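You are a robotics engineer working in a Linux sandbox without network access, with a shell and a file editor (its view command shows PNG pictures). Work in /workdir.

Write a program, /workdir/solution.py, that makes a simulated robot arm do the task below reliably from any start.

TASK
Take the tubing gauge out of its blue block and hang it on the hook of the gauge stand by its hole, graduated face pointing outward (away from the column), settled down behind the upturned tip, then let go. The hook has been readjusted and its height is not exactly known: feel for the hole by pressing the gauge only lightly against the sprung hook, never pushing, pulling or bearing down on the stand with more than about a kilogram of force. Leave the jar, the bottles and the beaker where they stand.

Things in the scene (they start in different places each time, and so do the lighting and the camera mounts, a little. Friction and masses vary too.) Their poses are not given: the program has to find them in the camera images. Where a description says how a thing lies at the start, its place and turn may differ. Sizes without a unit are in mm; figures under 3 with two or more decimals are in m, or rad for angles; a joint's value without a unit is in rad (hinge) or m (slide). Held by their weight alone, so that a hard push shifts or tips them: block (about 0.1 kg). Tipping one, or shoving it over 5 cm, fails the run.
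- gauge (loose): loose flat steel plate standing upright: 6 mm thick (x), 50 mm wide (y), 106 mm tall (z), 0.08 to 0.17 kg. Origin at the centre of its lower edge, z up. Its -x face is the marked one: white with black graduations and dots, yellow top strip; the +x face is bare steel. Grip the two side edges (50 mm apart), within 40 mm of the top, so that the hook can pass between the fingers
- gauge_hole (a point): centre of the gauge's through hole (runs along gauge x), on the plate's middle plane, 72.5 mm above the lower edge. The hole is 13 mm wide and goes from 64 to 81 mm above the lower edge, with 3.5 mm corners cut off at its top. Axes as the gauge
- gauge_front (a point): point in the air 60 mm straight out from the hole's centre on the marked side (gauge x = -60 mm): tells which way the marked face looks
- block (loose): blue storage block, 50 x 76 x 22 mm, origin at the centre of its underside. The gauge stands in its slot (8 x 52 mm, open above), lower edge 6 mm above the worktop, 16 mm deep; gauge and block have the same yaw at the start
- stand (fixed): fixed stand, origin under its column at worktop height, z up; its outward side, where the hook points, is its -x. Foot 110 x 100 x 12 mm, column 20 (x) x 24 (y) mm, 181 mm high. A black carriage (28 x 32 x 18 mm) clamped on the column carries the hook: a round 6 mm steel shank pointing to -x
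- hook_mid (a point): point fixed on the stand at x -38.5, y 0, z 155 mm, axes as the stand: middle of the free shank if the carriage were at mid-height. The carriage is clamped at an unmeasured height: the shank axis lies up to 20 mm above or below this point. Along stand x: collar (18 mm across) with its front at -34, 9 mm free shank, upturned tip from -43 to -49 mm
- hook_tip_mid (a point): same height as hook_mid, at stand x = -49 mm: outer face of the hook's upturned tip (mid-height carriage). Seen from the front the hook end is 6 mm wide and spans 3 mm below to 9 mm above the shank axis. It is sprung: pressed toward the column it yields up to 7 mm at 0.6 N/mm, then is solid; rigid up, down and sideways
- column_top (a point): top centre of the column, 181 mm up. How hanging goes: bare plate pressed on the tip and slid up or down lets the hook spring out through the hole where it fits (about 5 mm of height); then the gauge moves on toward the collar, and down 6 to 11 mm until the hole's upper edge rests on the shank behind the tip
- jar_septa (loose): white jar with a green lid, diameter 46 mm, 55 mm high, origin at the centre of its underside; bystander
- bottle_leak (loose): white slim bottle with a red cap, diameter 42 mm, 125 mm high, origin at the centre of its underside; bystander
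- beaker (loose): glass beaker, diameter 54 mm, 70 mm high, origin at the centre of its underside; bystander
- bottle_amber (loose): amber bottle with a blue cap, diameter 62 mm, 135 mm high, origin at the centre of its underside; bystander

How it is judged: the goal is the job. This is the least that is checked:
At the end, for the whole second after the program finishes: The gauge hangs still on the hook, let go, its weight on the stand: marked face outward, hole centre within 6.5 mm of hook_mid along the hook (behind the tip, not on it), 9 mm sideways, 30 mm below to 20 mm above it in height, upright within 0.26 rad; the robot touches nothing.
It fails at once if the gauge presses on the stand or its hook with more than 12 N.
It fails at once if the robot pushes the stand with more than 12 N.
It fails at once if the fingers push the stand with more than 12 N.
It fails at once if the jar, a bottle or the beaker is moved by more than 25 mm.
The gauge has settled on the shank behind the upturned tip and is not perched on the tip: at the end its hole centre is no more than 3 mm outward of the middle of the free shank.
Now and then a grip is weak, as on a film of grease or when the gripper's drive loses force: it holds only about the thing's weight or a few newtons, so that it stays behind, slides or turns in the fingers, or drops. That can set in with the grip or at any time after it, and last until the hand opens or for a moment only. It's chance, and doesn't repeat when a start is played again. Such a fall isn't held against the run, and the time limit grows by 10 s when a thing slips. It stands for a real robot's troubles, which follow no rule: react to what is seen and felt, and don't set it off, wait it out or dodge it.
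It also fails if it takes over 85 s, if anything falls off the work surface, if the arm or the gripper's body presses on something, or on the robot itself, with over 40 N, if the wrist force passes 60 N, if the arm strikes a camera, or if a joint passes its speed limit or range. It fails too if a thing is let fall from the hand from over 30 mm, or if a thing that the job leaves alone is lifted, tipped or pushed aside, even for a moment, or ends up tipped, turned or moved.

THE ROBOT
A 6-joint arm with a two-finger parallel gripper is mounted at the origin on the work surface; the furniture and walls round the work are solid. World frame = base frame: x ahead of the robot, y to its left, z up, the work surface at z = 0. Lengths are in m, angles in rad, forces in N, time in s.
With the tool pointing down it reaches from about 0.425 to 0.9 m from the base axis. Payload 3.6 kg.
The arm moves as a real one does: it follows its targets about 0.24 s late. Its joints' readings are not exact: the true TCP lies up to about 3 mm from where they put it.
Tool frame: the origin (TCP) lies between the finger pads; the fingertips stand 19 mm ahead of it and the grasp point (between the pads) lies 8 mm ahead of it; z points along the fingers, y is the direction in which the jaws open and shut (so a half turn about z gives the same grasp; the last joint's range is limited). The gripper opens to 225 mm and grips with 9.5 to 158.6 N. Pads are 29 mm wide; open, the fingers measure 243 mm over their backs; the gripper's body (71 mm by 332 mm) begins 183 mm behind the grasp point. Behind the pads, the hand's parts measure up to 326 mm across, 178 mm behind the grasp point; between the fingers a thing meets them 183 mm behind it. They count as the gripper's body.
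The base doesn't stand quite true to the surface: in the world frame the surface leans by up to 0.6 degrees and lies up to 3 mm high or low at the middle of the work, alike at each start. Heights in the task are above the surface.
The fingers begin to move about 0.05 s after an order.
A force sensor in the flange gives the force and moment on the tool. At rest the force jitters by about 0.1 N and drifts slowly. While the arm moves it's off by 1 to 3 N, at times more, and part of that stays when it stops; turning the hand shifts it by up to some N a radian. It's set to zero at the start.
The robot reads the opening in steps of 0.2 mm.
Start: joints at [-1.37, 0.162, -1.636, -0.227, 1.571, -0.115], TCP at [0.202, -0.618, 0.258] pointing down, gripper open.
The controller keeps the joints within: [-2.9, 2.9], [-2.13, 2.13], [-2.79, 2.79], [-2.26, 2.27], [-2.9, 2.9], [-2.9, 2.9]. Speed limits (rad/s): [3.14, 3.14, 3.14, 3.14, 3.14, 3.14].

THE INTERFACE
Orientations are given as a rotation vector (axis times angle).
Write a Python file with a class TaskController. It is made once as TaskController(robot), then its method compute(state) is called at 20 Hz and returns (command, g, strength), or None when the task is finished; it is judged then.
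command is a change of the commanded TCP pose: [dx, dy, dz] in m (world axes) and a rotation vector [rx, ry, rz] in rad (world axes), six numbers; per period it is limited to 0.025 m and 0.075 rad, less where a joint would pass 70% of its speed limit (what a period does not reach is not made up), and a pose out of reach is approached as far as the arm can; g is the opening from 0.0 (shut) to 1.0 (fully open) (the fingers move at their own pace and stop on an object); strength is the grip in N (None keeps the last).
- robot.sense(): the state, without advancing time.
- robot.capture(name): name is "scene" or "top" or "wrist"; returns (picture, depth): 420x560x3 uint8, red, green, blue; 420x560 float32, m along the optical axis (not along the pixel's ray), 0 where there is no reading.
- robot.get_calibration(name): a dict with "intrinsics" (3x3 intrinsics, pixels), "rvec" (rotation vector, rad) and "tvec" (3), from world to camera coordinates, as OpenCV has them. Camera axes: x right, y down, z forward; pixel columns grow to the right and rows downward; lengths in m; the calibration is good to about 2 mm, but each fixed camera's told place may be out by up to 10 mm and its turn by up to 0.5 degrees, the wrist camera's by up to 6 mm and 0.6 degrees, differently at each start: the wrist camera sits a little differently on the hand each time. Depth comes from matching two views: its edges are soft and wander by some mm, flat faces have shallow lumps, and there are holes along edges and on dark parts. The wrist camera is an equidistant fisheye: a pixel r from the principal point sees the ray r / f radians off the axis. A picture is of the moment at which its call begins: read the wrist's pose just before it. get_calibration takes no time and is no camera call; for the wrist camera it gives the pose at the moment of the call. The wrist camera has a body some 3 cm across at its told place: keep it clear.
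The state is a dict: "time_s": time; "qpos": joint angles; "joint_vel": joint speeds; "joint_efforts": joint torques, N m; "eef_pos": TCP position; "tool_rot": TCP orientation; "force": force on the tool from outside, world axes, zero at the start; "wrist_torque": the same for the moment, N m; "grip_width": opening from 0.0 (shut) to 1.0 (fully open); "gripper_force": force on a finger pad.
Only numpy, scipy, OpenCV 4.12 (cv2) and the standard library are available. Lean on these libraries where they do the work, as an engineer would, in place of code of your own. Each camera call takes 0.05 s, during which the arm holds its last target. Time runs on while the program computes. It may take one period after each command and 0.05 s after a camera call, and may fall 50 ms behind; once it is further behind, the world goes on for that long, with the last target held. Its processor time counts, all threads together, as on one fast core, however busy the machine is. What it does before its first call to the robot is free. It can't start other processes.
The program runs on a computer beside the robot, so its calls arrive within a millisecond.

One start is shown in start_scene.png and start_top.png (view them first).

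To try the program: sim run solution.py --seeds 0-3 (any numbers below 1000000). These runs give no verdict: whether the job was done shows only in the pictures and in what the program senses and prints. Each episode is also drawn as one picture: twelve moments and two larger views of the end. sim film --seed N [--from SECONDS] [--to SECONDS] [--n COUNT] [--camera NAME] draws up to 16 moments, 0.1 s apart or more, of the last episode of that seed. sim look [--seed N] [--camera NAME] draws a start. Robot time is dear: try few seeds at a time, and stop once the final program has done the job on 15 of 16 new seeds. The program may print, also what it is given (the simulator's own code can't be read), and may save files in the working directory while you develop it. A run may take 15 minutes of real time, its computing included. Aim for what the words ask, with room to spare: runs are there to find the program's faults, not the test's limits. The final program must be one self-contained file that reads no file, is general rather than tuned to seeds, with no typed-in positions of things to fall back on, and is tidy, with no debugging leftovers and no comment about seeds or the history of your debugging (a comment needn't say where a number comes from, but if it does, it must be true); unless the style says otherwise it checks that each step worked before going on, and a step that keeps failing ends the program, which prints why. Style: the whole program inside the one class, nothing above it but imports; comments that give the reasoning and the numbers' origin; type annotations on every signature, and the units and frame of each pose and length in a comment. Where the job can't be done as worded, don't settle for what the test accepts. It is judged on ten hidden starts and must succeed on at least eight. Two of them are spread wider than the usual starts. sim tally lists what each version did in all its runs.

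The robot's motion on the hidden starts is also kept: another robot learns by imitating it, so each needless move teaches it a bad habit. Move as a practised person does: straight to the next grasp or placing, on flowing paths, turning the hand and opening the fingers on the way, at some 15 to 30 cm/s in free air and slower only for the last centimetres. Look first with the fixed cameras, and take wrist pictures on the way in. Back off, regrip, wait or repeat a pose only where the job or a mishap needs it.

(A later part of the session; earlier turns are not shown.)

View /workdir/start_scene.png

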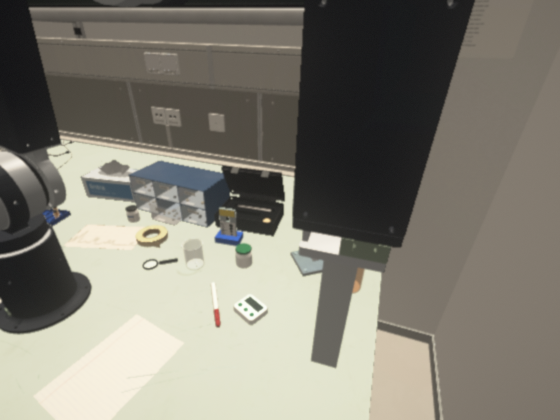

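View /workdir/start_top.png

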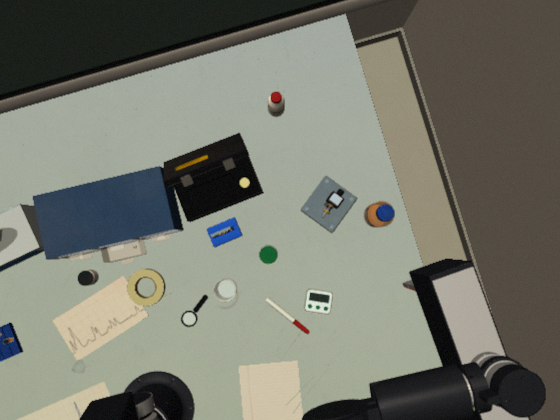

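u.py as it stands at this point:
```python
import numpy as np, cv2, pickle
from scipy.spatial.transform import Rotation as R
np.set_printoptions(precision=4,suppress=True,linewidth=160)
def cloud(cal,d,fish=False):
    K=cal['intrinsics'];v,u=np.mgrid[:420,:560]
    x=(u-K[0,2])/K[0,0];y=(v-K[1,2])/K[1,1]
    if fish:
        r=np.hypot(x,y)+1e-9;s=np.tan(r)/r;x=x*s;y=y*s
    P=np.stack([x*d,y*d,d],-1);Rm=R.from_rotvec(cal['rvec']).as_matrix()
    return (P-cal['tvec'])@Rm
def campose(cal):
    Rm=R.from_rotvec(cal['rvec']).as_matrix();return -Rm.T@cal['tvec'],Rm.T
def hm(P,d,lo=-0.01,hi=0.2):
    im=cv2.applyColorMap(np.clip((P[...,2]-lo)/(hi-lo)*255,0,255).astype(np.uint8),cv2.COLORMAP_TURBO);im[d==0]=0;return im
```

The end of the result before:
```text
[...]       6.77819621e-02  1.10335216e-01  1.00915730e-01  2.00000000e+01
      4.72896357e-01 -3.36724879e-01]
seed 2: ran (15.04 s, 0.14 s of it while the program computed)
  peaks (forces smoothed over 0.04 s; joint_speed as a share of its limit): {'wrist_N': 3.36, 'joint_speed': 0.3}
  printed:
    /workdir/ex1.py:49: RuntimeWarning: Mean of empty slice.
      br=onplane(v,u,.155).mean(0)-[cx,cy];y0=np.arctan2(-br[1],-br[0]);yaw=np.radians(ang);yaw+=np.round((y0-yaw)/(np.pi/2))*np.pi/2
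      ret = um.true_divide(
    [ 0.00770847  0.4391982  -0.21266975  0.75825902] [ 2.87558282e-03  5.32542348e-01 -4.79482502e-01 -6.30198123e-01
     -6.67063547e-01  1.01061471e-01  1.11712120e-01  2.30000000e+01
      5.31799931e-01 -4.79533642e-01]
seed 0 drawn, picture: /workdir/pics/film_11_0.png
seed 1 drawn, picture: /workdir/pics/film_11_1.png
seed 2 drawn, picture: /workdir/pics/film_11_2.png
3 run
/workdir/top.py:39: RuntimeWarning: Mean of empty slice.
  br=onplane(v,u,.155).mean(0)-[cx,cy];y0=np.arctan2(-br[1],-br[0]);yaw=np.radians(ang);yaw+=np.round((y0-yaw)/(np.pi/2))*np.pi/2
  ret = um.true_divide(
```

```bash
cd /workdir; ls data; cat > v2.py <<'E'
from u import *
import sys
log,pics,b,s=pickle.load(open(sys.argv[1],'rb'))
W=[p for p in pics if p[0]=='wrist'];print(len(W))
ims=[p[3][...,::-1] for p in W]
while len(ims)%4: ims.append(ims[0]*0)
cv2.imwrite('a.png',cv2.resize(np.vstack([np.hstack(ims[i:i+4]) for i in range(0,len(ims),4)]),None,fx=.8,fy=.8,interpolation=cv2.INTER_AREA))
for l in log[::3]: print('%.2f'%l['time_s'],l['cmd'],(l['eef_pos']-l['cmd'])*1000,l['force'].round(2),l['wrist_torque'].round(3),'%.1f'%(l['grip_width']*225))
E
python3 v2.py data/e4454.pkl
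```

View /workdir/a.png

```text
d0.pkl
d1.pkl
d2.pkl
d3.pkl
d4.pkl
d5.pkl
d6.pkl
d7.pkl
e4159.pkl
e4391.pkl
e4454.pkl
19
0.00 [ 0.2018 -0.6176  0.257 ] [0. 0. 0.] [0. 0. 0.] [-0.    -0.001  0.001] 225.1
0.47 [ 0.2042 -0.6133  0.2569] [-2.3347 -4.2612  0.1678] [-0.03 -0.12  0.41] [ 0.011 -0.023 -0.013] 216.6
0.62 [ 0.2108 -0.6012  0.2564] [ -8.1476 -15.331    2.1201] [-0.85 -1.41  1.07] [-0.163  0.071 -0.025] 197.0
0.82 [ 0.2212 -0.5823  0.2557] [-11.7613 -21.3474   1.7682] [-1.8  -0.39  0.81] [-0.059  0.049 -0.013] 170.1
0.97 [ 0.2348 -0.5576  0.2547] [-17.3293 -32.0665   2.0504] [-2.43 -1.21 -0.87] [-0.101  0.097 -0.017] 149.8
1.12 [ 0.251  -0.5281  0.2536] [-21.8319 -40.9191   2.5067] [-3.19  0.12 -0.26] [-0.087  0.138 -0.007] 129.6
1.32 [ 0.2692 -0.4949  0.2523] [-22.5566 -42.7245   2.761 ] [-4.79 -0.25 -0.91] [-0.096  0.156  0.004] 102.5
1.47 [ 0.2889 -0.4589  0.2509] [-27.0109 -51.2939   3.162 ] [-4.88 -0.76 -0.23] [-0.1    0.209  0.013] 83.9
1.67 [ 0.3096 -0.4213  0.2495] [-23.3395 -45.3874   3.0909] [-4.85  0.92 -0.  ] [0.189 0.129 0.048] 81.1
1.82 [ 0.3307 -0.3829  0.248 ] [-27.7821 -53.8825   3.5223] [-7.42 -1.34 -1.05] [-0.121  0.296  0.022] 81.1
1.97 [ 0.3515 -0.3449  0.2466] [-29.1749 -58.5607   4.2457] [-7.18 -2.63 -0.4 ] [-0.084  0.319  0.054] 81.1
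2.17 [ 0.3716 -0.3083  0.2452] [-23.1013 -50.3494   4.8177] [-9.97 -2.52 -0.58] [-0.071  0.349  0.061] 81.1
2.32 [ 0.3905 -0.274   0.2438] [-24.6944 -53.8079   5.0686] [-10.88  -3.09   1.08] [-0.167  0.404  0.074] 81.1
2.47 [ 0.4074 -0.2431  0.2427] [-23.6053 -51.9363   4.8758] [-10.66  -4.26  -0.02] [-0.148  0.384  0.075] 81.1
2.67 [ 0.4219 -0.2167  0.2416] [-17.9163 -40.3149   4.181 ] [-11.57  -5.55  -0.47] [-0.204  0.415  0.099] 81.1
2.82 [ 0.4334 -0.1958  0.2408] [-16.7787 -36.3006   3.4974] [-11.37  -6.3    0.33] [-0.215  0.391  0.094] 81.1
3.02 [ 0.4414 -0.1813  0.2403] [-10.656  -21.7049   3.0708] [-11.84  -8.27   0.42] [-0.145  0.349  0.127] 81.1
3.17 [ 0.4452 -0.1743  0.24  ] [ -7.7223 -14.4733   3.4272] [-11.86  -7.55  -0.03] [-0.227  0.37   0.121] 81.1
3.32 [ 0.4455 -0.1738  0.2371] [-3.3997 -5.9332  4.8645] [-11.91  -8.66  -0.36] [-0.222  0.41   0.125] 81.1
3.47 [ 0.4455 -0.1738  0.2236] [-0.4913 -2.5406 15.8816] [-12.87  -7.8    1.7 ] [-0.259  0.406  0.133] 81.1
3.67 [ 0.4455 -0.1738  0.203 ] [ 0.0325 -0.8823 22.8641] [-12.6   -8.61   0.58] [-0.296  0.425  0.136] 81.1
3.82 [ 0.4455 -0.1738  0.1797] [ 0.409  -0.7302 31.5774] [-10.7   -9.2    1.08] [-0.345  0.38   0.113] 81.1
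4.02 [ 0.4455 -0.1738  0.1577] [ 0.4634 -0.6435 26.7274] [-12.63  -7.42  -0.72] [-0.312  0.41   0.116] 81.1
4.17 [ 0.4455 -0.1738  0.1414] [ 0.4264 -0.5902 25.5537] [-12.55  -9.34  -0.22] [-0.334  0.418  0.138] 81.1
4.32 [ 0.4455 -0.1738  0.135 ] [ 0.2192 -0.4682 15.9557] [-12.52  -8.41  -1.24] [-0.347  0.417  0.138] 81.1
4.47 [ 0.4455 -0.1738  0.135 ] [-0.0257 -0.3282  5.9865] [-11.84  -8.7   -0.79] [-0.336  0.405  0.126] 81.1
4.62 [ 0.4455 -0.1738  0.135 ] [ 0.0635 -0.3766  2.3366] [-12.83  -9.11  -0.15] [-0.33   0.443  0.129] 81.1
4.77 [ 0.4455 -0.1738  0.135 ] [ 0.109  -0.4064  1.1763] [-12.63  -9.08  -0.17] [-0.349  0.418  0.131] 81.1
4.97 [ 0.4455 -0.1738  0.136 ] [ 0.0852 -0.3911 -0.2415] [-12.44  -8.8   -0.08] [-0.342  0.433  0.131] 81.1
5.12 [ 0.4455 -0.1738  0.1483] [  0.0747  -0.3868 -12.5864] [-12.2   -8.9    0.22] [-0.373  0.358  0.139] 66.4
5.27 [ 0.4455 -0.1738  0.1696] [ -2.9976   1.4107 -30.4507] [-12.    -9.49  -2.24] [-0.309  0.448  0.128] 51.3
5.42 [ 0.4455 -0.1738  0.1931] [ -1.7054   0.6545 -36.8768] [-12.93  -8.74  -1.71] [-0.377  0.405  0.142] 50.0
5.57 [ 0.4455 -0.1738  0.2122] [ -1.1561   0.3388 -35.3072] [-12.63  -9.63   0.3 ] [-0.354  0.388  0.129] 50.0
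5.72 [ 0.4455 -0.1738  0.22  ] [ -0.8371   0.1536 -23.5728] [-11.17  -9.63   1.05] [-0.349  0.362  0.117] 50.0
5.87 [ 0.4454 -0.1783  0.2195] [ -0.6284   4.5418 -10.1081] [-11.69  -9.09   1.05] [-0.326  0.393  0.124] 50.0
6.02 [ 0.4451 -0.1904  0.2182] [ 0.6177 15.0552 -2.3265] [-11.88  -6.92  -0.45] [-0.198  0.344  0.118] 50.0
6.22 [ 0.4446 -0.2085  0.2161] [ 0.8095 20.9562  4.0733] [-11.88  -8.79   1.11] [-0.255  0.393  0.112] 50.0
6.37 [ 0.4441 -0.2308  0.2137] [-0.9962 31.035   3.9691] [-12.34  -6.34  -0.83] [-0.142  0.446  0.127] 50.0
6.52 [ 0.4435 -0.2554  0.2109] [-0.6992 37.0525  4.7924] [-12.49  -6.18  -0.77] [-0.176  0.386  0.098] 50.0
6.72 [ 0.4429 -0.2806  0.2081] [-0.6045 35.4883  4.6991] [-10.61  -4.54   0.55] [-0.13   0.396  0.098] 50.0
6.87 [ 0.4423 -0.3047  0.2055] [-0.3738 38.2127  5.1055] [-10.43  -2.32   1.14] [-0.079  0.358  0.085] 50.0
7.07 [ 0.4418 -0.3258  0.2031] [-0.4493 29.3711  4.1978] [-9.26 -3.04  0.11] [-0.223  0.323  0.058] 50.0
7.22 [ 0.4414 -0.3421  0.2013] [-0.5532 27.852   4.0303] [-8.21 -0.5  -0.11] [-0.08   0.265  0.051] 50.0
7.37 [ 0.4412 -0.3519  0.2002] [-0.7001 21.5209  3.3615] [-6.67 -0.84  0.29] [-0.131  0.235  0.046] 50.0
7.57 [ 0.4415 -0.3542  0.1998] [-1.3091  9.0503  2.1977] [-6.17 -0.49 -0.39] [-0.085  0.22   0.028] 50.0
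7.72 [ 0.4466 -0.3584  0.1969] [-5.1995  7.1911  4.1959] [-6.03  0.17 -0.31] [-0.034  0.242  0.036] 50.0
7.92 [ 0.4552 -0.3656  0.1919] [-9.6377  8.5816  6.2262] [-6.04  1.62  0.36] [0.049 0.223 0.033] 50.0
8.12 [ 0.4648 -0.3736  0.1863] [-11.0448   8.033    6.6132] [-6.05 -0.43  0.1 ] [-0.073  0.176  0.047] 50.0
8.27 [ 0.4725 -0.38    0.1818] [-12.3679   7.7877   7.0268] [-6.15  0.07  0.03] [-0.019  0.233  0.033] 50.0
8.47 [ 0.4757 -0.3827  0.18  ] [-6.5846  3.3193  3.7477] [-5.58 -0.8  -0.34] [-0.077  0.142  0.024] 50.0
8.62 [ 0.4757 -0.3827  0.18  ] [-2.4754  0.9462  1.6897] [-5.8  -1.45 -0.54] [-0.069  0.172  0.028] 50.0
8.77 [ 0.4757 -0.3827  0.18  ] [-0.732   0.1085  0.947 ] [-5.48 -0.29 -0.41] [-0.047  0.201  0.041] 50.0
8.92 [ 0.4757 -0.3827  0.18  ] [-0.1433 -0.1429  0.7129] [-6.09 -0.16  0.06] [-0.014  0.193  0.035] 50.0
9.12 [ 0.476 -0.383  0.18 ] [-0.257   0.0192  0.5987] [-6.42 -0.63 -0.09] [-0.034  0.221  0.022] 50.0
9.27 [ 0.477  -0.3837  0.18  ] [-0.9102  0.5509  0.5762] [-6.17 -0.27  0.59] [-0.016  0.224  0.034] 50.0
9.42 [ 0.4779 -0.3845  0.18  ] [-1.106   0.6805  0.6305] [-6.09 -0.45 -0.19] [-0.015  0.227  0.03 ] 50.0
9.57 [ 0.4788 -0.3853  0.18  ] [-1.0839  0.6331  0.7256] [-6.04 -0.52 -0.07] [-0.017  0.223  0.035] 50.0
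9.72 [ 0.4797 -0.386   0.18  ] [-0.9795  0.5183  0.8501] [-6.37 -1.06 -0.37] [-0.058  0.234  0.015] 50.0
9.87 [ 0.4806 -0.3868  0.18  ] [-0.8519  0.3843  0.9802] [-6.05 -0.61 -0.04] [-0.021  0.205  0.03 ] 50.0
10.02 [ 0.4816 -0.3876  0.18  ] [-0.7181  0.2441  1.1088] [-6.89 -0.82  0.09] [-0.038  0.23   0.021] 50.0
10.17 [ 0.4819 -0.3878  0.18  ] [ 0.0081 -0.3911  1.2369] [-5.84  0.26  0.21] [0.008 0.186 0.029] 50.0
10.32 [ 0.4819 -0.3878  0.18  ] [ 0.2444 -0.5256  0.959 ] [-5.8  -0.83 -0.03] [-0.031  0.195  0.028] 50.0
10.47 [ 0.4819 -0.3878  0.18  ] [ 0.1804 -0.4181  0.7022] [-5.51 -0.06  0.29] [-0.022  0.198  0.03 ] 50.0
10.62 [ 0.4819 -0.3878  0.18  ] [ 0.1402 -0.3646  0.6157] [-5.85 -0.22  0.35] [-0.017  0.206  0.037] 50.0
10.77 [ 0.4819 -0.3878  0.179 ] [ 0.1189 -0.3338  1.5156] [-6.   -0.14  0.58] [-0.01   0.209  0.037] 50.0
10.92 [ 0.4819 -0.3878  0.178 ] [ 0.0754 -0.2845  2.1116] [-5.7  -0.09  0.34] [-0.014  0.213  0.027] 50.0
11.07 [ 0.4819 -0.3878  0.177 ] [ 0.0035 -0.2143  2.5137] [-5.81 -0.05 -0.16] [-0.025  0.197  0.035] 50.0
11.22 [ 0.4819 -0.3878  0.176 ] [ 0.816  -1.053   3.6768] [-6.7  -0.06 -1.25] [-0.031  0.224  0.031] 50.0
11.37 [ 0.4819 -0.3878  0.175 ] [ 1.161  -1.3971  3.9452] [-6.93 -0.56 -0.09] [-0.017  0.25   0.032] 50.0
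11.52 [ 0.4819 -0.3878  0.174 ] [ 0.4979 -0.7273  2.8117] [-5.95 -0.27 -0.43] [-0.012  0.218  0.029] 50.0
11.67 [ 0.4819 -0.3878  0.173 ] [ 0.2403 -0.4556  2.3578] [-5.98 -0.49  0.19] [-0.01   0.212  0.032] 50.0
11.82 [ 0.4819 -0.3878  0.172 ] [ 0.128  -0.3444  2.1655] [-5.37 -0.43 -0.24] [-0.005  0.196  0.035] 50.0
11.97 [ 0.4819 -0.3878  0.171 ] [ 0.0888 -0.3002  2.0936] [-5.05 -0.16 -0.35] [-0.027  0.184  0.013] 50.0
12.12 [ 0.4819 -0.3878  0.17  ] [ 0.0705 -0.286   2.0646] [-5.1  -0.37 -0.03] [-0.022  0.186  0.032] 50.0
12.27 [ 0.4819 -0.3878  0.17  ] [ 0.0534 -0.268   1.1373] [-6.22 -0.3  -0.25] [-0.     0.21   0.041] 50.0
12.42 [ 0.4819 -0.3878  0.17  ] [ 0.05   -0.2718  0.7108] [-6.45  0.11 -0.13] [-0.012  0.21   0.037] 50.0
12.57 [ 0.4819 -0.3878  0.17  ] [ 0.0669 -0.278   0.5905] [-5.85  0.25  0.03] [-0.014  0.206  0.029] 50.0
12.77 [ 0.4819 -0.3878  0.171 ] [ 0.0664 -0.2795 -0.4664] [-5.73  0.01  0.16] [-0.015  0.206  0.033] 50.0
12.92 [ 0.4819 -0.3878  0.174 ] [ 0.0654 -0.2812 -3.4608] [-5.88  0.07  0.09] [-0.009  0.211  0.043] 50.0
13.07 [ 0.4819 -0.3878  0.177 ] [-0.5703  0.3668 -7.0555] [-5.1   0.22  0.85] [-0.041  0.193  0.02 ] 50.0
13.22 [ 0.4819 -0.3878  0.18  ] [-1.7124  1.5507 -9.6872] [-5.88 -0.68 -0.89] [-0.044  0.192  0.024] 50.0
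13.37 [ 0.4819 -0.3878  0.18  ] [-0.5971  0.4024 -4.1785] [-6.19 -0.2   0.48] [-0.038  0.193  0.026] 50.0
13.52 [ 0.4819 -0.3878  0.18  ] [-0.1721 -0.0428 -1.2245] [-6.62  0.61  0.36] [-0.004  0.228  0.03 ] 50.0
13.67 [ 0.4819 -0.3878  0.18  ] [-0.0413 -0.1672 -0.1182] [-5.77 -0.48 -0.4 ] [-0.049  0.202  0.03 ] 50.0
```

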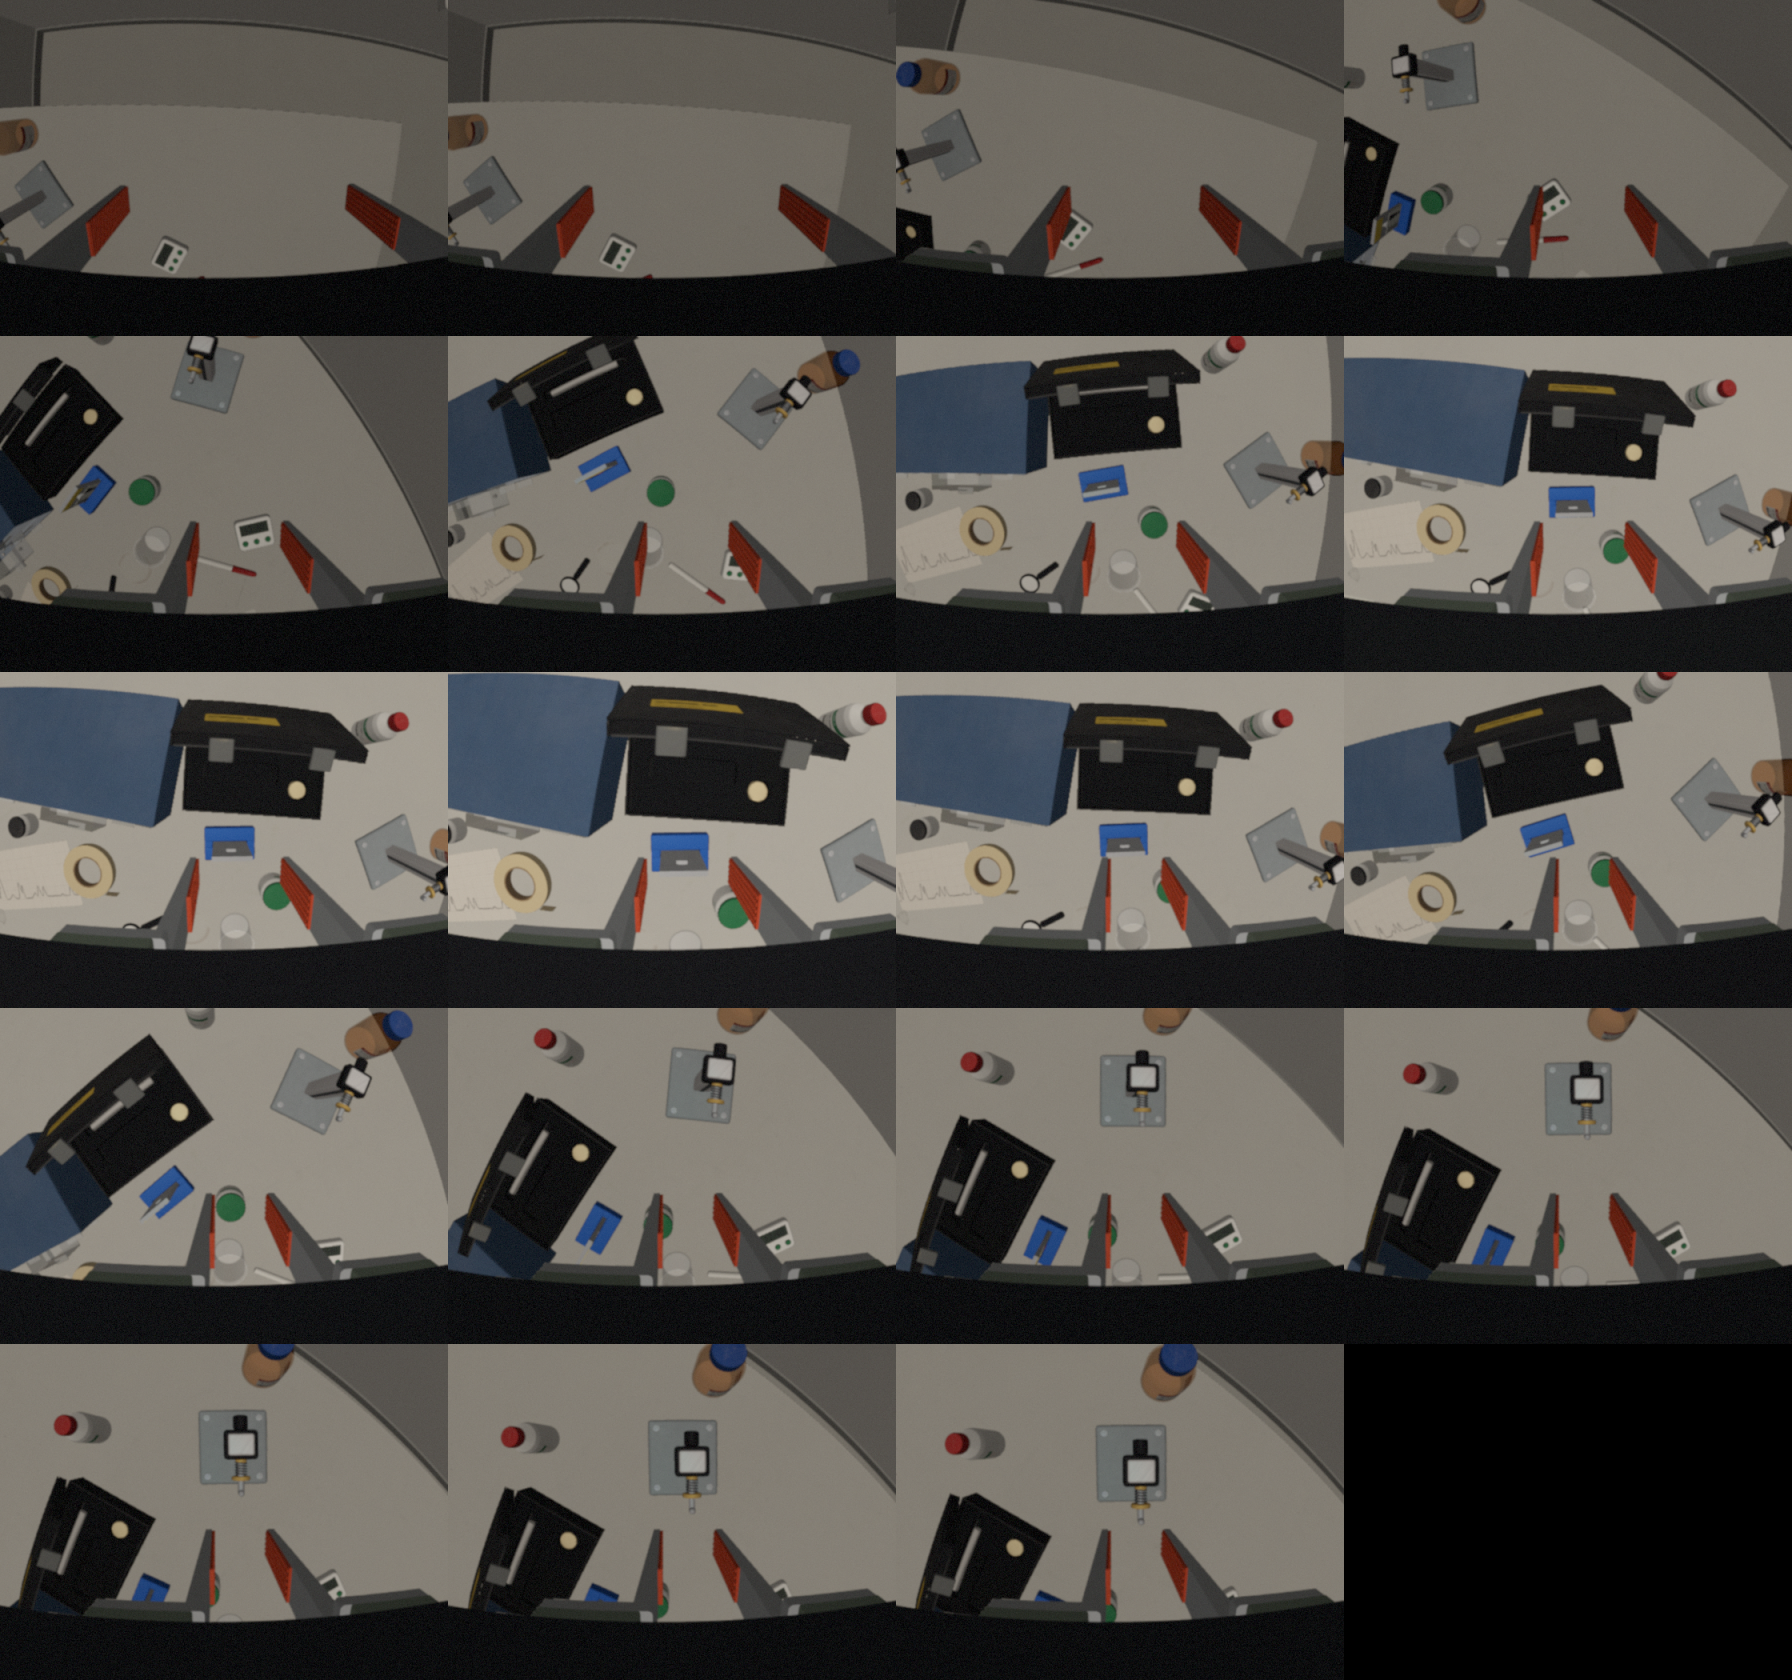

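```bash
cd /workdir; cat > v3.py <<'E'
from u import *
rows=[]
for f in ('e4454','e4159','e4391'):
    log,pics,b,s=pickle.load(open(f'data/{f}.pkl','rb'))
    W=[p for p in pics if p[0]=='wrist'];r=[]
    for i,sl,lo,hi in ((9,np.s_[190:350,225:385],0,.13),(18,np.s_[120:280,225:385],.12,.2)):
        _,st,cal,im,d=W[i];P=cloud(cal,d,True)
        r+= [np.clip(im[sl][...,::-1]*1.4,0,255).astype(np.uint8),hm(P,d,lo,hi)[sl]]
    rows.append(cv2.resize(np.hstack(r),None,fx=3,fy=3,interpolation=cv2.INTER_NEAREST))
cv2.imwrite('a.png',np.vstack(rows))
_,st,cal,im,d=W[18];cv2.imwrite('b.png',cv2.resize(np.clip(im[130:350,225:385,::-1]*1.4,0,255).astype(np.uint8),None,fx=6,fy=6,interpolation=cv2.INTER_CUBIC))
E
python3 v3.py
```

View /workdir/a.png

View /workdir/b.png

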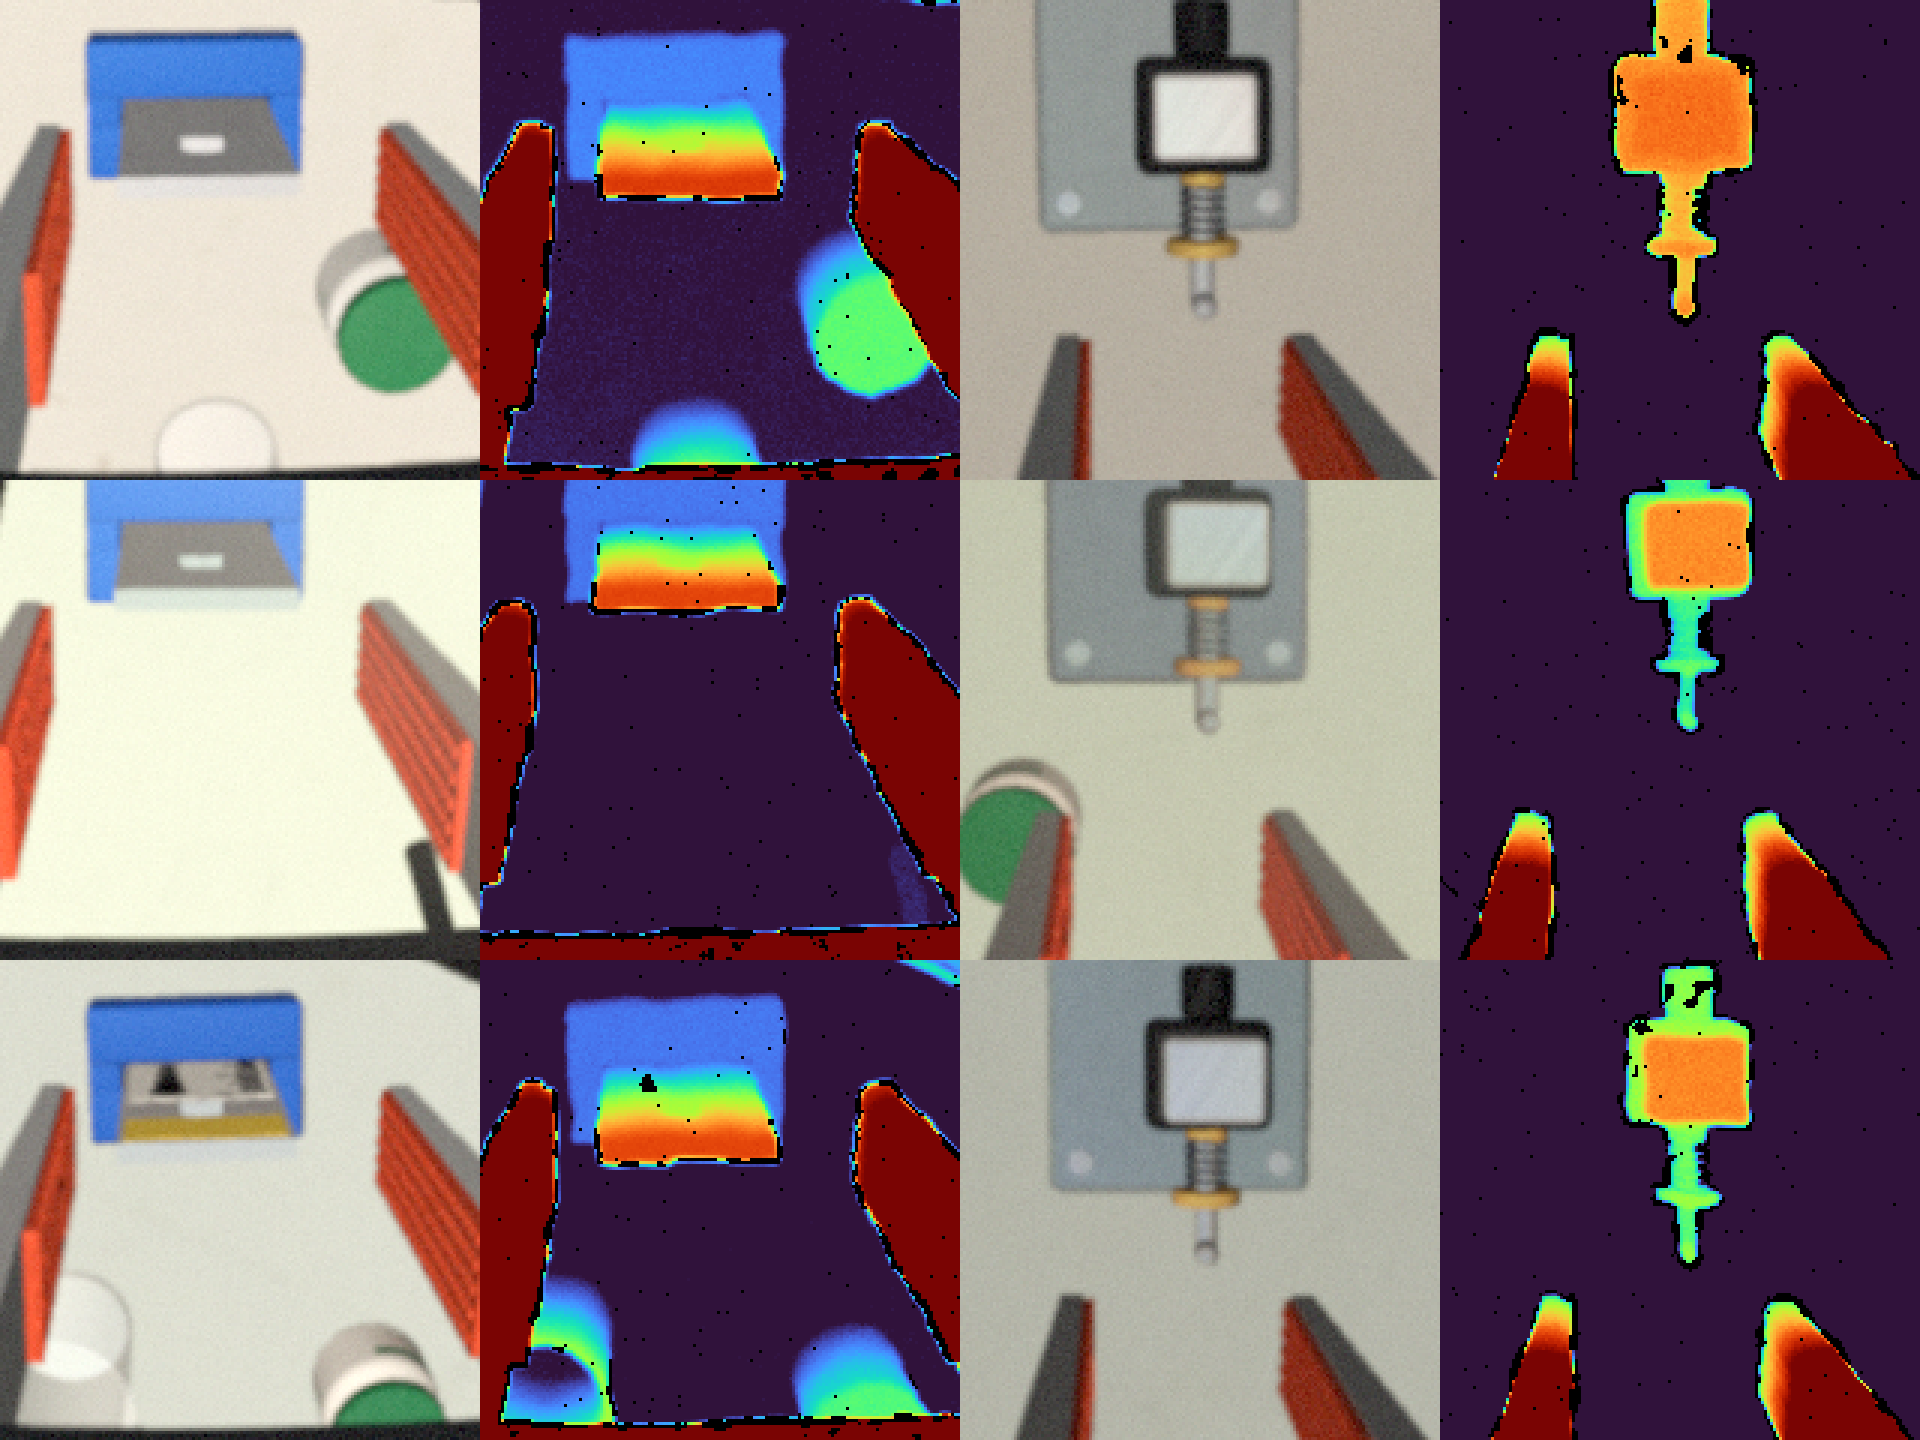

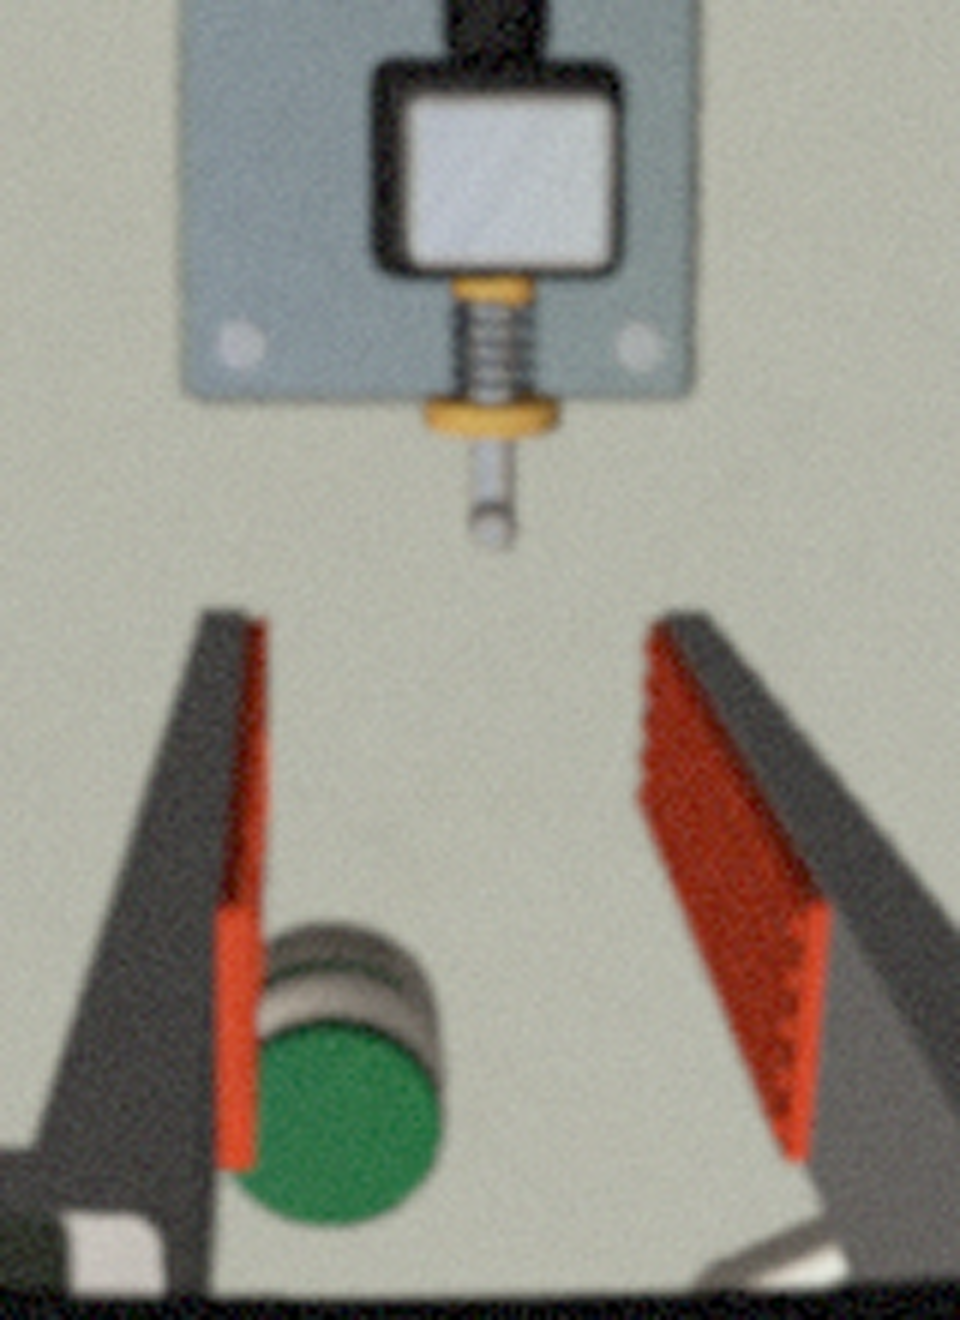

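```bash
cd /workdir; cat > v4.py <<'E'
from u import *
def tool(st,P): return (P-st['eef_pos'])@R.from_rotvec(st['tool_rot']).as_matrix()
can=np.zeros((900,1800,3),np.uint8)
for k,f in enumerate(('e4454','e4159','e4391')):
    log,pics,b,s=pickle.load(open(f'data/{f}.pkl','rb'))
    W=[p for p in pics if p[0]=='wrist']
    for i in (0,2,5,7,9,18):
        _,st,cal,im,d=W[i];T=tool(st,cloud(cal,d,True));hsv=cv2.cvtColor(im,cv2.COLOR_RGB2HSV);w=st['grip_width']*.225
        red=((hsv[...,0]<9)|(hsv[...,0]>172))&(hsv[...,1]>140)&(np.abs(T[...,0])<.04)&(T[...,2]<.035)&(d>0)
        red=cv2.erode(red.astype(np.uint8),np.ones((3,3)))>0
        out=[]
        for sg in(-1,1):
            Q=T[red&(T[...,1]*sg>0)]
            F=T[(d>0)&(np.abs(T[...,1]*sg-w/2-.005)<.012)&(np.abs(T[...,0])<.04)&(T[...,2]<.035)&(T[...,2]>-.1)&(hsv[...,1]<70)]
            if len(Q)<5: out.append(None);continue
            out.append(np.r_[np.median(Q[:,1])-sg*w/2,np.percentile(Q[:,0],[3,97]),np.percentile(Q[:,2],[1,99])]*1000)
            if i==0:
                for q,c in ((Q,(0,0,255)),(F,(255,255,255))):
                    for p in q: cv2.circle(can,(int(k*600+150+(sg+1)*150+p[0]*5000),int(600+p[2]*5000)),1,c)
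        p,Rc=campose(cal)
        print(f,i,round(w,4),*[None if o is None else o.round(1) for o in out],tool(st,p))
    for i in range(3,19):
        _,st,cal,im,d=W[i];P=cloud(cal,d,True)
        r=np.linalg.norm(P[...,:2]-s[1:3],axis=-1);m=(r<.04)&(d>0)&(P[...,2]>.12)&(P[...,2]<.2)
        hsv=cv2.cvtColor(im,cv2.COLOR_RGB2HSV)
        o=''
        if m.sum()>200:
            top=np.percentile(P[m][:,2],80);mm=m&(np.abs(P[...,2]-top)<.004)&(hsv[...,2]>80);c=P[mm].mean(0)
            e=np.array([np.cos(s[3]),np.sin(s[3]),0]);x=(P-c)@e;y=(P-c)@[-e[1],e[0],0]
            sh=(np.abs(y)<.002)&(x>-.042)&(x<-.037)&(P[...,2]>.11)&(d>0);sp=(np.abs(y)<.003)&(x>-.028)&(x<-.018)&(P[...,2]>.11)&(d>0)
            o=f'col {c*1000} shank {np.median(P[sh][:,2]-c[2])*1000:.1f} {sh.sum()} spring {np.median(P[sp][:,2]-c[2])*1000:.1f}'
        r=np.linalg.norm(P[...,:2]-b[1:3],axis=-1);m=(r<.045)&(d>0)&(P[...,2]>.095)&(P[...,2]<.125)&(tool(st,P)[...,2]>.025)
        if m.sum()>50:
            top=np.percentile(P[m][:,2],80);mm=m&(P[...,2]>top-.004);(cx,cy),(a,bb),ang=cv2.minAreaRect(P[mm][:,:2].astype(np.float32)*1000)
            o+=f'   gauge {cx:.1f} {cy:.1f} {top*1000:.1f} {a:.1f} {bb:.1f} {ang:.1f}'
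        print(i,o)
cv2.imwrite('a.png',can)
E
python3 v4.py 2>/dev/null
```

View /workdir/a.png

```text
e4454 0 0.2251 [  0.8 -14.5   9.1 -87.    7.6] [  0.4 -13.2   8.6 -84.6  11. ] [ 0.0863 -0.0205 -0.2742]
e4454 2 0.1296 [  0.8 -12.8   9.5 -86.9   0.8] [  0.8 -12.8   9.1 -85.4   8.9] [ 0.0863 -0.0205 -0.2742]
e4454 5 0.0811 [  0.4 -12.9   9.8 -86.7 -10.7] [  0.7 -12.9   9.2 -85.7   4.6] [ 0.0863 -0.0204 -0.2742]
e4454 7 0.0811 [  0.3 -12.4   9.8 -86.9  -6.4] [  0.8 -12.8   9.5 -85.8   6.1] [ 0.0863 -0.0204 -0.2742]
e4454 9 0.0811 [  0.4 -12.4   9.7 -87.   -6. ] [  0.8 -12.9   9.4 -85.5   5.1] [ 0.0863 -0.0204 -0.2742]
e4454 18 0.05 [ -0.6 -14.   10.  -88.9  -7.8] [  0.6 -12.2   9.2 -85.7   3. ] [ 0.0863 -0.0205 -0.2742]
3 col [ 532.1565 -431.5922  181.7834] shank -10.0 11 spring -8.7   gauge 434.2 -168.0 112.2 8.8 49.1 25.3
4 col [ 531.1447 -432.6722  180.6654] shank -10.1 16 spring -8.4   gauge 434.0 -171.1 112.1 7.2 47.8 22.6
5 col [ 531.7944 -433.9914  179.4912] shank -9.0 15 spring -7.6   gauge 433.5 -171.1 111.8 5.2 48.1 24.4
6 col [ 532.3393 -434.9999  179.447 ] shank -9.6 6 spring -7.7   gauge 433.7 -172.6 111.9 5.4 46.9 23.6
7 col [ 531.4408 -433.2259  179.0613] shank -8.0 7 spring -6.4   gauge 435.0 -173.7 111.3 5.8 45.4 25.8
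8 col [ 516.6279 -421.4425  173.5353] shank nan 0 spring -1.1   gauge 435.6 -174.6 111.4 6.3 46.0 23.9
9    gauge 438.0 -177.2 109.8 19.7 87.8 18.8
10 col [ 531.4714 -432.5474  179.2819] shank -5.9 5 spring -6.6   gauge 435.3 -173.7 111.5 6.8 46.2 22.4
11 col [ 531.912  -433.5546  179.1938] shank -7.1 14 spring -7.0   gauge 434.7 -172.0 111.6 6.4 49.5 23.4
12 col [ 532.9271 -433.7576  180.1994] shank -8.9 17 spring -7.8   gauge 435.0 -170.9 112.2 5.2 50.0 25.0
13 col [ 532.985  -432.8294  180.9582] shank -9.2 26 spring -7.6   gauge 435.6 -177.1 112.5 26.8 32.8 57.9
14 col [ 533.3718 -432.9098  181.1426] shank -9.0 29 spring -8.3   gauge 449.0 -174.8 113.1 34.0 10.3 62.2
15 col [ 532.9626 -432.5938  181.1617] shank -9.3 34 spring -8.4
16 col [ 532.8975 -432.5509  181.2634] shank -8.7 23 spring -7.9
17 col [ 532.9474 -433.0407  181.4555] shank -8.9 40 spring -7.9
18 col [ 533.0952 -432.9169  181.4196] shank -8.5 45 spring -7.7
e4159 0 0.2251 [ -5.1 -14.4   9.5 -84.7   9.1] [ -4.2 -13.2   9.  -84.   -1. ] [ 0.0863 -0.0205 -0.2742]
e4159 2 0.1296 [ -4.8 -13.   10.  -84.8   5.4] [ -4.4 -12.8   8.8 -84.4   5.4] [ 0.0863 -0.0205 -0.2742]
e4159 5 0.0811 [ -5.  -12.3  10.2 -85.2   3.1] [ -4.5 -11.9   8.9 -84.5   2.4] [ 0.0863 -0.0205 -0.2742]
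e4159 7 0.0811 [ -5.  -12.    9.9 -85.4  -1.4] [ -4.5 -12.1   8.8 -84.3   3. ] [ 0.0863 -0.0205 -0.2742]
e4159 9 0.0811 [ -5.  -12.6  10.1 -85.    1.5] [ -4.5 -11.8   8.6 -84.5   1.7] [ 0.0863 -0.0205 -0.2742]
e4159 18 0.05 [ -5.6 -13.2  10.4 -85.7 -12.5] [ -4.4 -11.5   9.1 -84.9   3.7] [ 0.0863 -0.0205 -0.2742]
3 col [ 484.0496 -341.1255  178.2347] shank -30.4 12 spring -30.1
4 col [ 484.2103 -341.7831  178.1209] shank -29.8 14 spring -29.3
5 col [ 484.095  -340.7845  178.1977] shank -30.3 19 spring -28.5   gauge 429.9 -179.6 108.4 28.4 31.9 2.5
6 col [ 484.7656 -339.8943  178.353 ] shank -30.6 13 spring -29.7   gauge 425.2 -180.3 108.7 45.9 7.0 30.8
7 col [ 485.1886 -340.0695  178.2903] shank -31.2 14 spring -29.1   gauge 425.0 -180.9 108.7 47.5 5.9 35.5
8 col [ 485.5563 -340.582   178.47  ] shank -31.0 13 spring -29.3   gauge 424.5 -180.7 109.0 48.2 6.3 32.6
9 col [ 483.1427 -331.3554  174.7844] shank nan 0 spring nan   gauge 414.0 -184.7 109.1 70.6 19.6 19.3
10 col [ 485.6376 -340.0865  178.2424] shank -29.7 16 spring -29.0   gauge 424.5 -180.8 108.8 47.2 5.8 33.5
11 col [ 483.163  -339.5034  178.1989] shank -30.8 19 spring -29.8   gauge 423.5 -179.5 108.6 47.5 6.2 36.2
12 col [ 480.3944 -339.5566  178.1822] shank -30.2 24 spring -29.9   gauge 420.0 -179.5 108.6 47.6 6.0 34.6
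13 col [ 478.4461 -340.5155  177.9554] shank -30.6 27 spring -28.8   gauge 417.7 -180.4 108.3 46.6 6.6 31.8
14 col [ 477.8876 -340.9979  177.9095] shank -31.0 19 spring -28.7   gauge 417.7 -180.9 108.2 50.0 6.3 33.0
15 col [ 478.3545 -341.2197  177.9244] shank -29.8 24 spring -28.6   gauge 417.3 -180.8 108.3 49.1 6.7 32.9
16 col [ 478.539  -340.9472  178.1868] shank -30.2 32 spring -28.9   gauge 418.0 -180.1 108.4 48.3 7.9 34.6
17 col [ 478.3441 -341.1306  178.465 ] shank -29.8 22 spring -29.3   gauge 417.6 -180.0 108.6 47.5 7.5 34.4
18 col [ 478.8127 -341.3134  178.5558] shank -30.1 26 spring -29.3   gauge 417.3 -180.8 108.8 47.7 8.2 31.7
e4391 0 0.2251 [  0.4 -15.1   8.4 -83.2  11.9] [  0.5 -15.1   7.  -83.8  10.5] [ 0.0863 -0.0205 -0.2742]
e4391 2 0.1296 [  0.5 -13.8   8.7 -84.    3.8] [  0.7 -14.4   7.5 -83.5   8.1] [ 0.0863 -0.0205 -0.2742]
e4391 5 0.0811 [  0.3 -13.9   9.1 -84.4  -3.4] [  0.7 -14.3   7.8 -83.5   7.2] [ 0.0863 -0.0205 -0.2742]
e4391 7 0.0811 [  0.2 -13.6   9.1 -84.2  -0.5] [  0.7 -14.1   8.  -83.2   7.7] [ 0.0863 -0.0205 -0.2742]
e4391 9 0.0811 [  0.3 -13.5   9.1 -83.9  -2.2] [  0.7 -13.8   7.8 -83.6   7.5] [ 0.0863 -0.0205 -0.2742]
e4391 18 0.05 [ -0.8 -14.7   8.9 -85.1 -21.5] [  0.5 -13.7   8.3 -83.8   0.8] [ 0.0863 -0.0205 -0.2742]
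3 col [ 520.7674 -477.8408  177.0228] shank -26.8 14 spring -25.9   gauge 427.8 -211.7 105.9 9.0 48.3 41.4
4 col [ 519.2281 -479.4767  178.2366] shank -25.9 14 spring -24.5   gauge 425.1 -214.2 106.9 7.5 49.5 45.1
5 col [ 521.1837 -479.9996  179.198 ] shank -25.7 5 spring -25.3   gauge 426.8 -216.9 107.8 4.6 45.6 45.6
6 col [ 523.2611 -480.5129  179.2883] shank nan 0 spring -25.6   gauge 427.5 -217.2 108.6 6.1 47.7 43.3
7    gauge 428.7 -217.3 108.6 6.9 47.1 45.5
8    gauge 422.6 -211.6 108.7 6.9 62.7 44.8
9    gauge 433.6 -218.8 108.8 23.9 88.0 41.8
10    gauge 423.8 -214.3 108.8 12.0 58.7 53.9
11 col [ 521.6315 -479.7585  179.0621] shank -25.9 9 spring -24.9   gauge 427.6 -217.0 108.5 6.2 48.0 45.1
12 col [ 521.2376 -478.096   179.4241] shank -25.4 17 spring -24.8   gauge 426.8 -215.3 108.1 5.3 46.9 44.5
13 col [ 521.9363 -477.8367  179.0835] shank -26.1 19 spring -24.8   gauge 426.4 -212.7 108.0 6.6 49.3 47.5
14 col [ 521.5016 -477.6661  179.0761] shank -27.1 24 spring -25.2   gauge 435.0 -221.1 107.9 6.4 26.8 44.2
15 col [ 522.0788 -477.7449  179.0324] shank -26.1 29 spring -25.3   gauge 441.0 -227.7 108.0 4.6 4.9 54.2
16 col [ 522.2917 -477.876   179.0542] shank -26.4 28 spring -25.0
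17 col [ 522.6936 -477.7476  179.2739] shank -25.8 21 spring -25.3
18 col [ 523.0767 -478.1364  179.2361] shank 193.6 1079 spring -25.1
```

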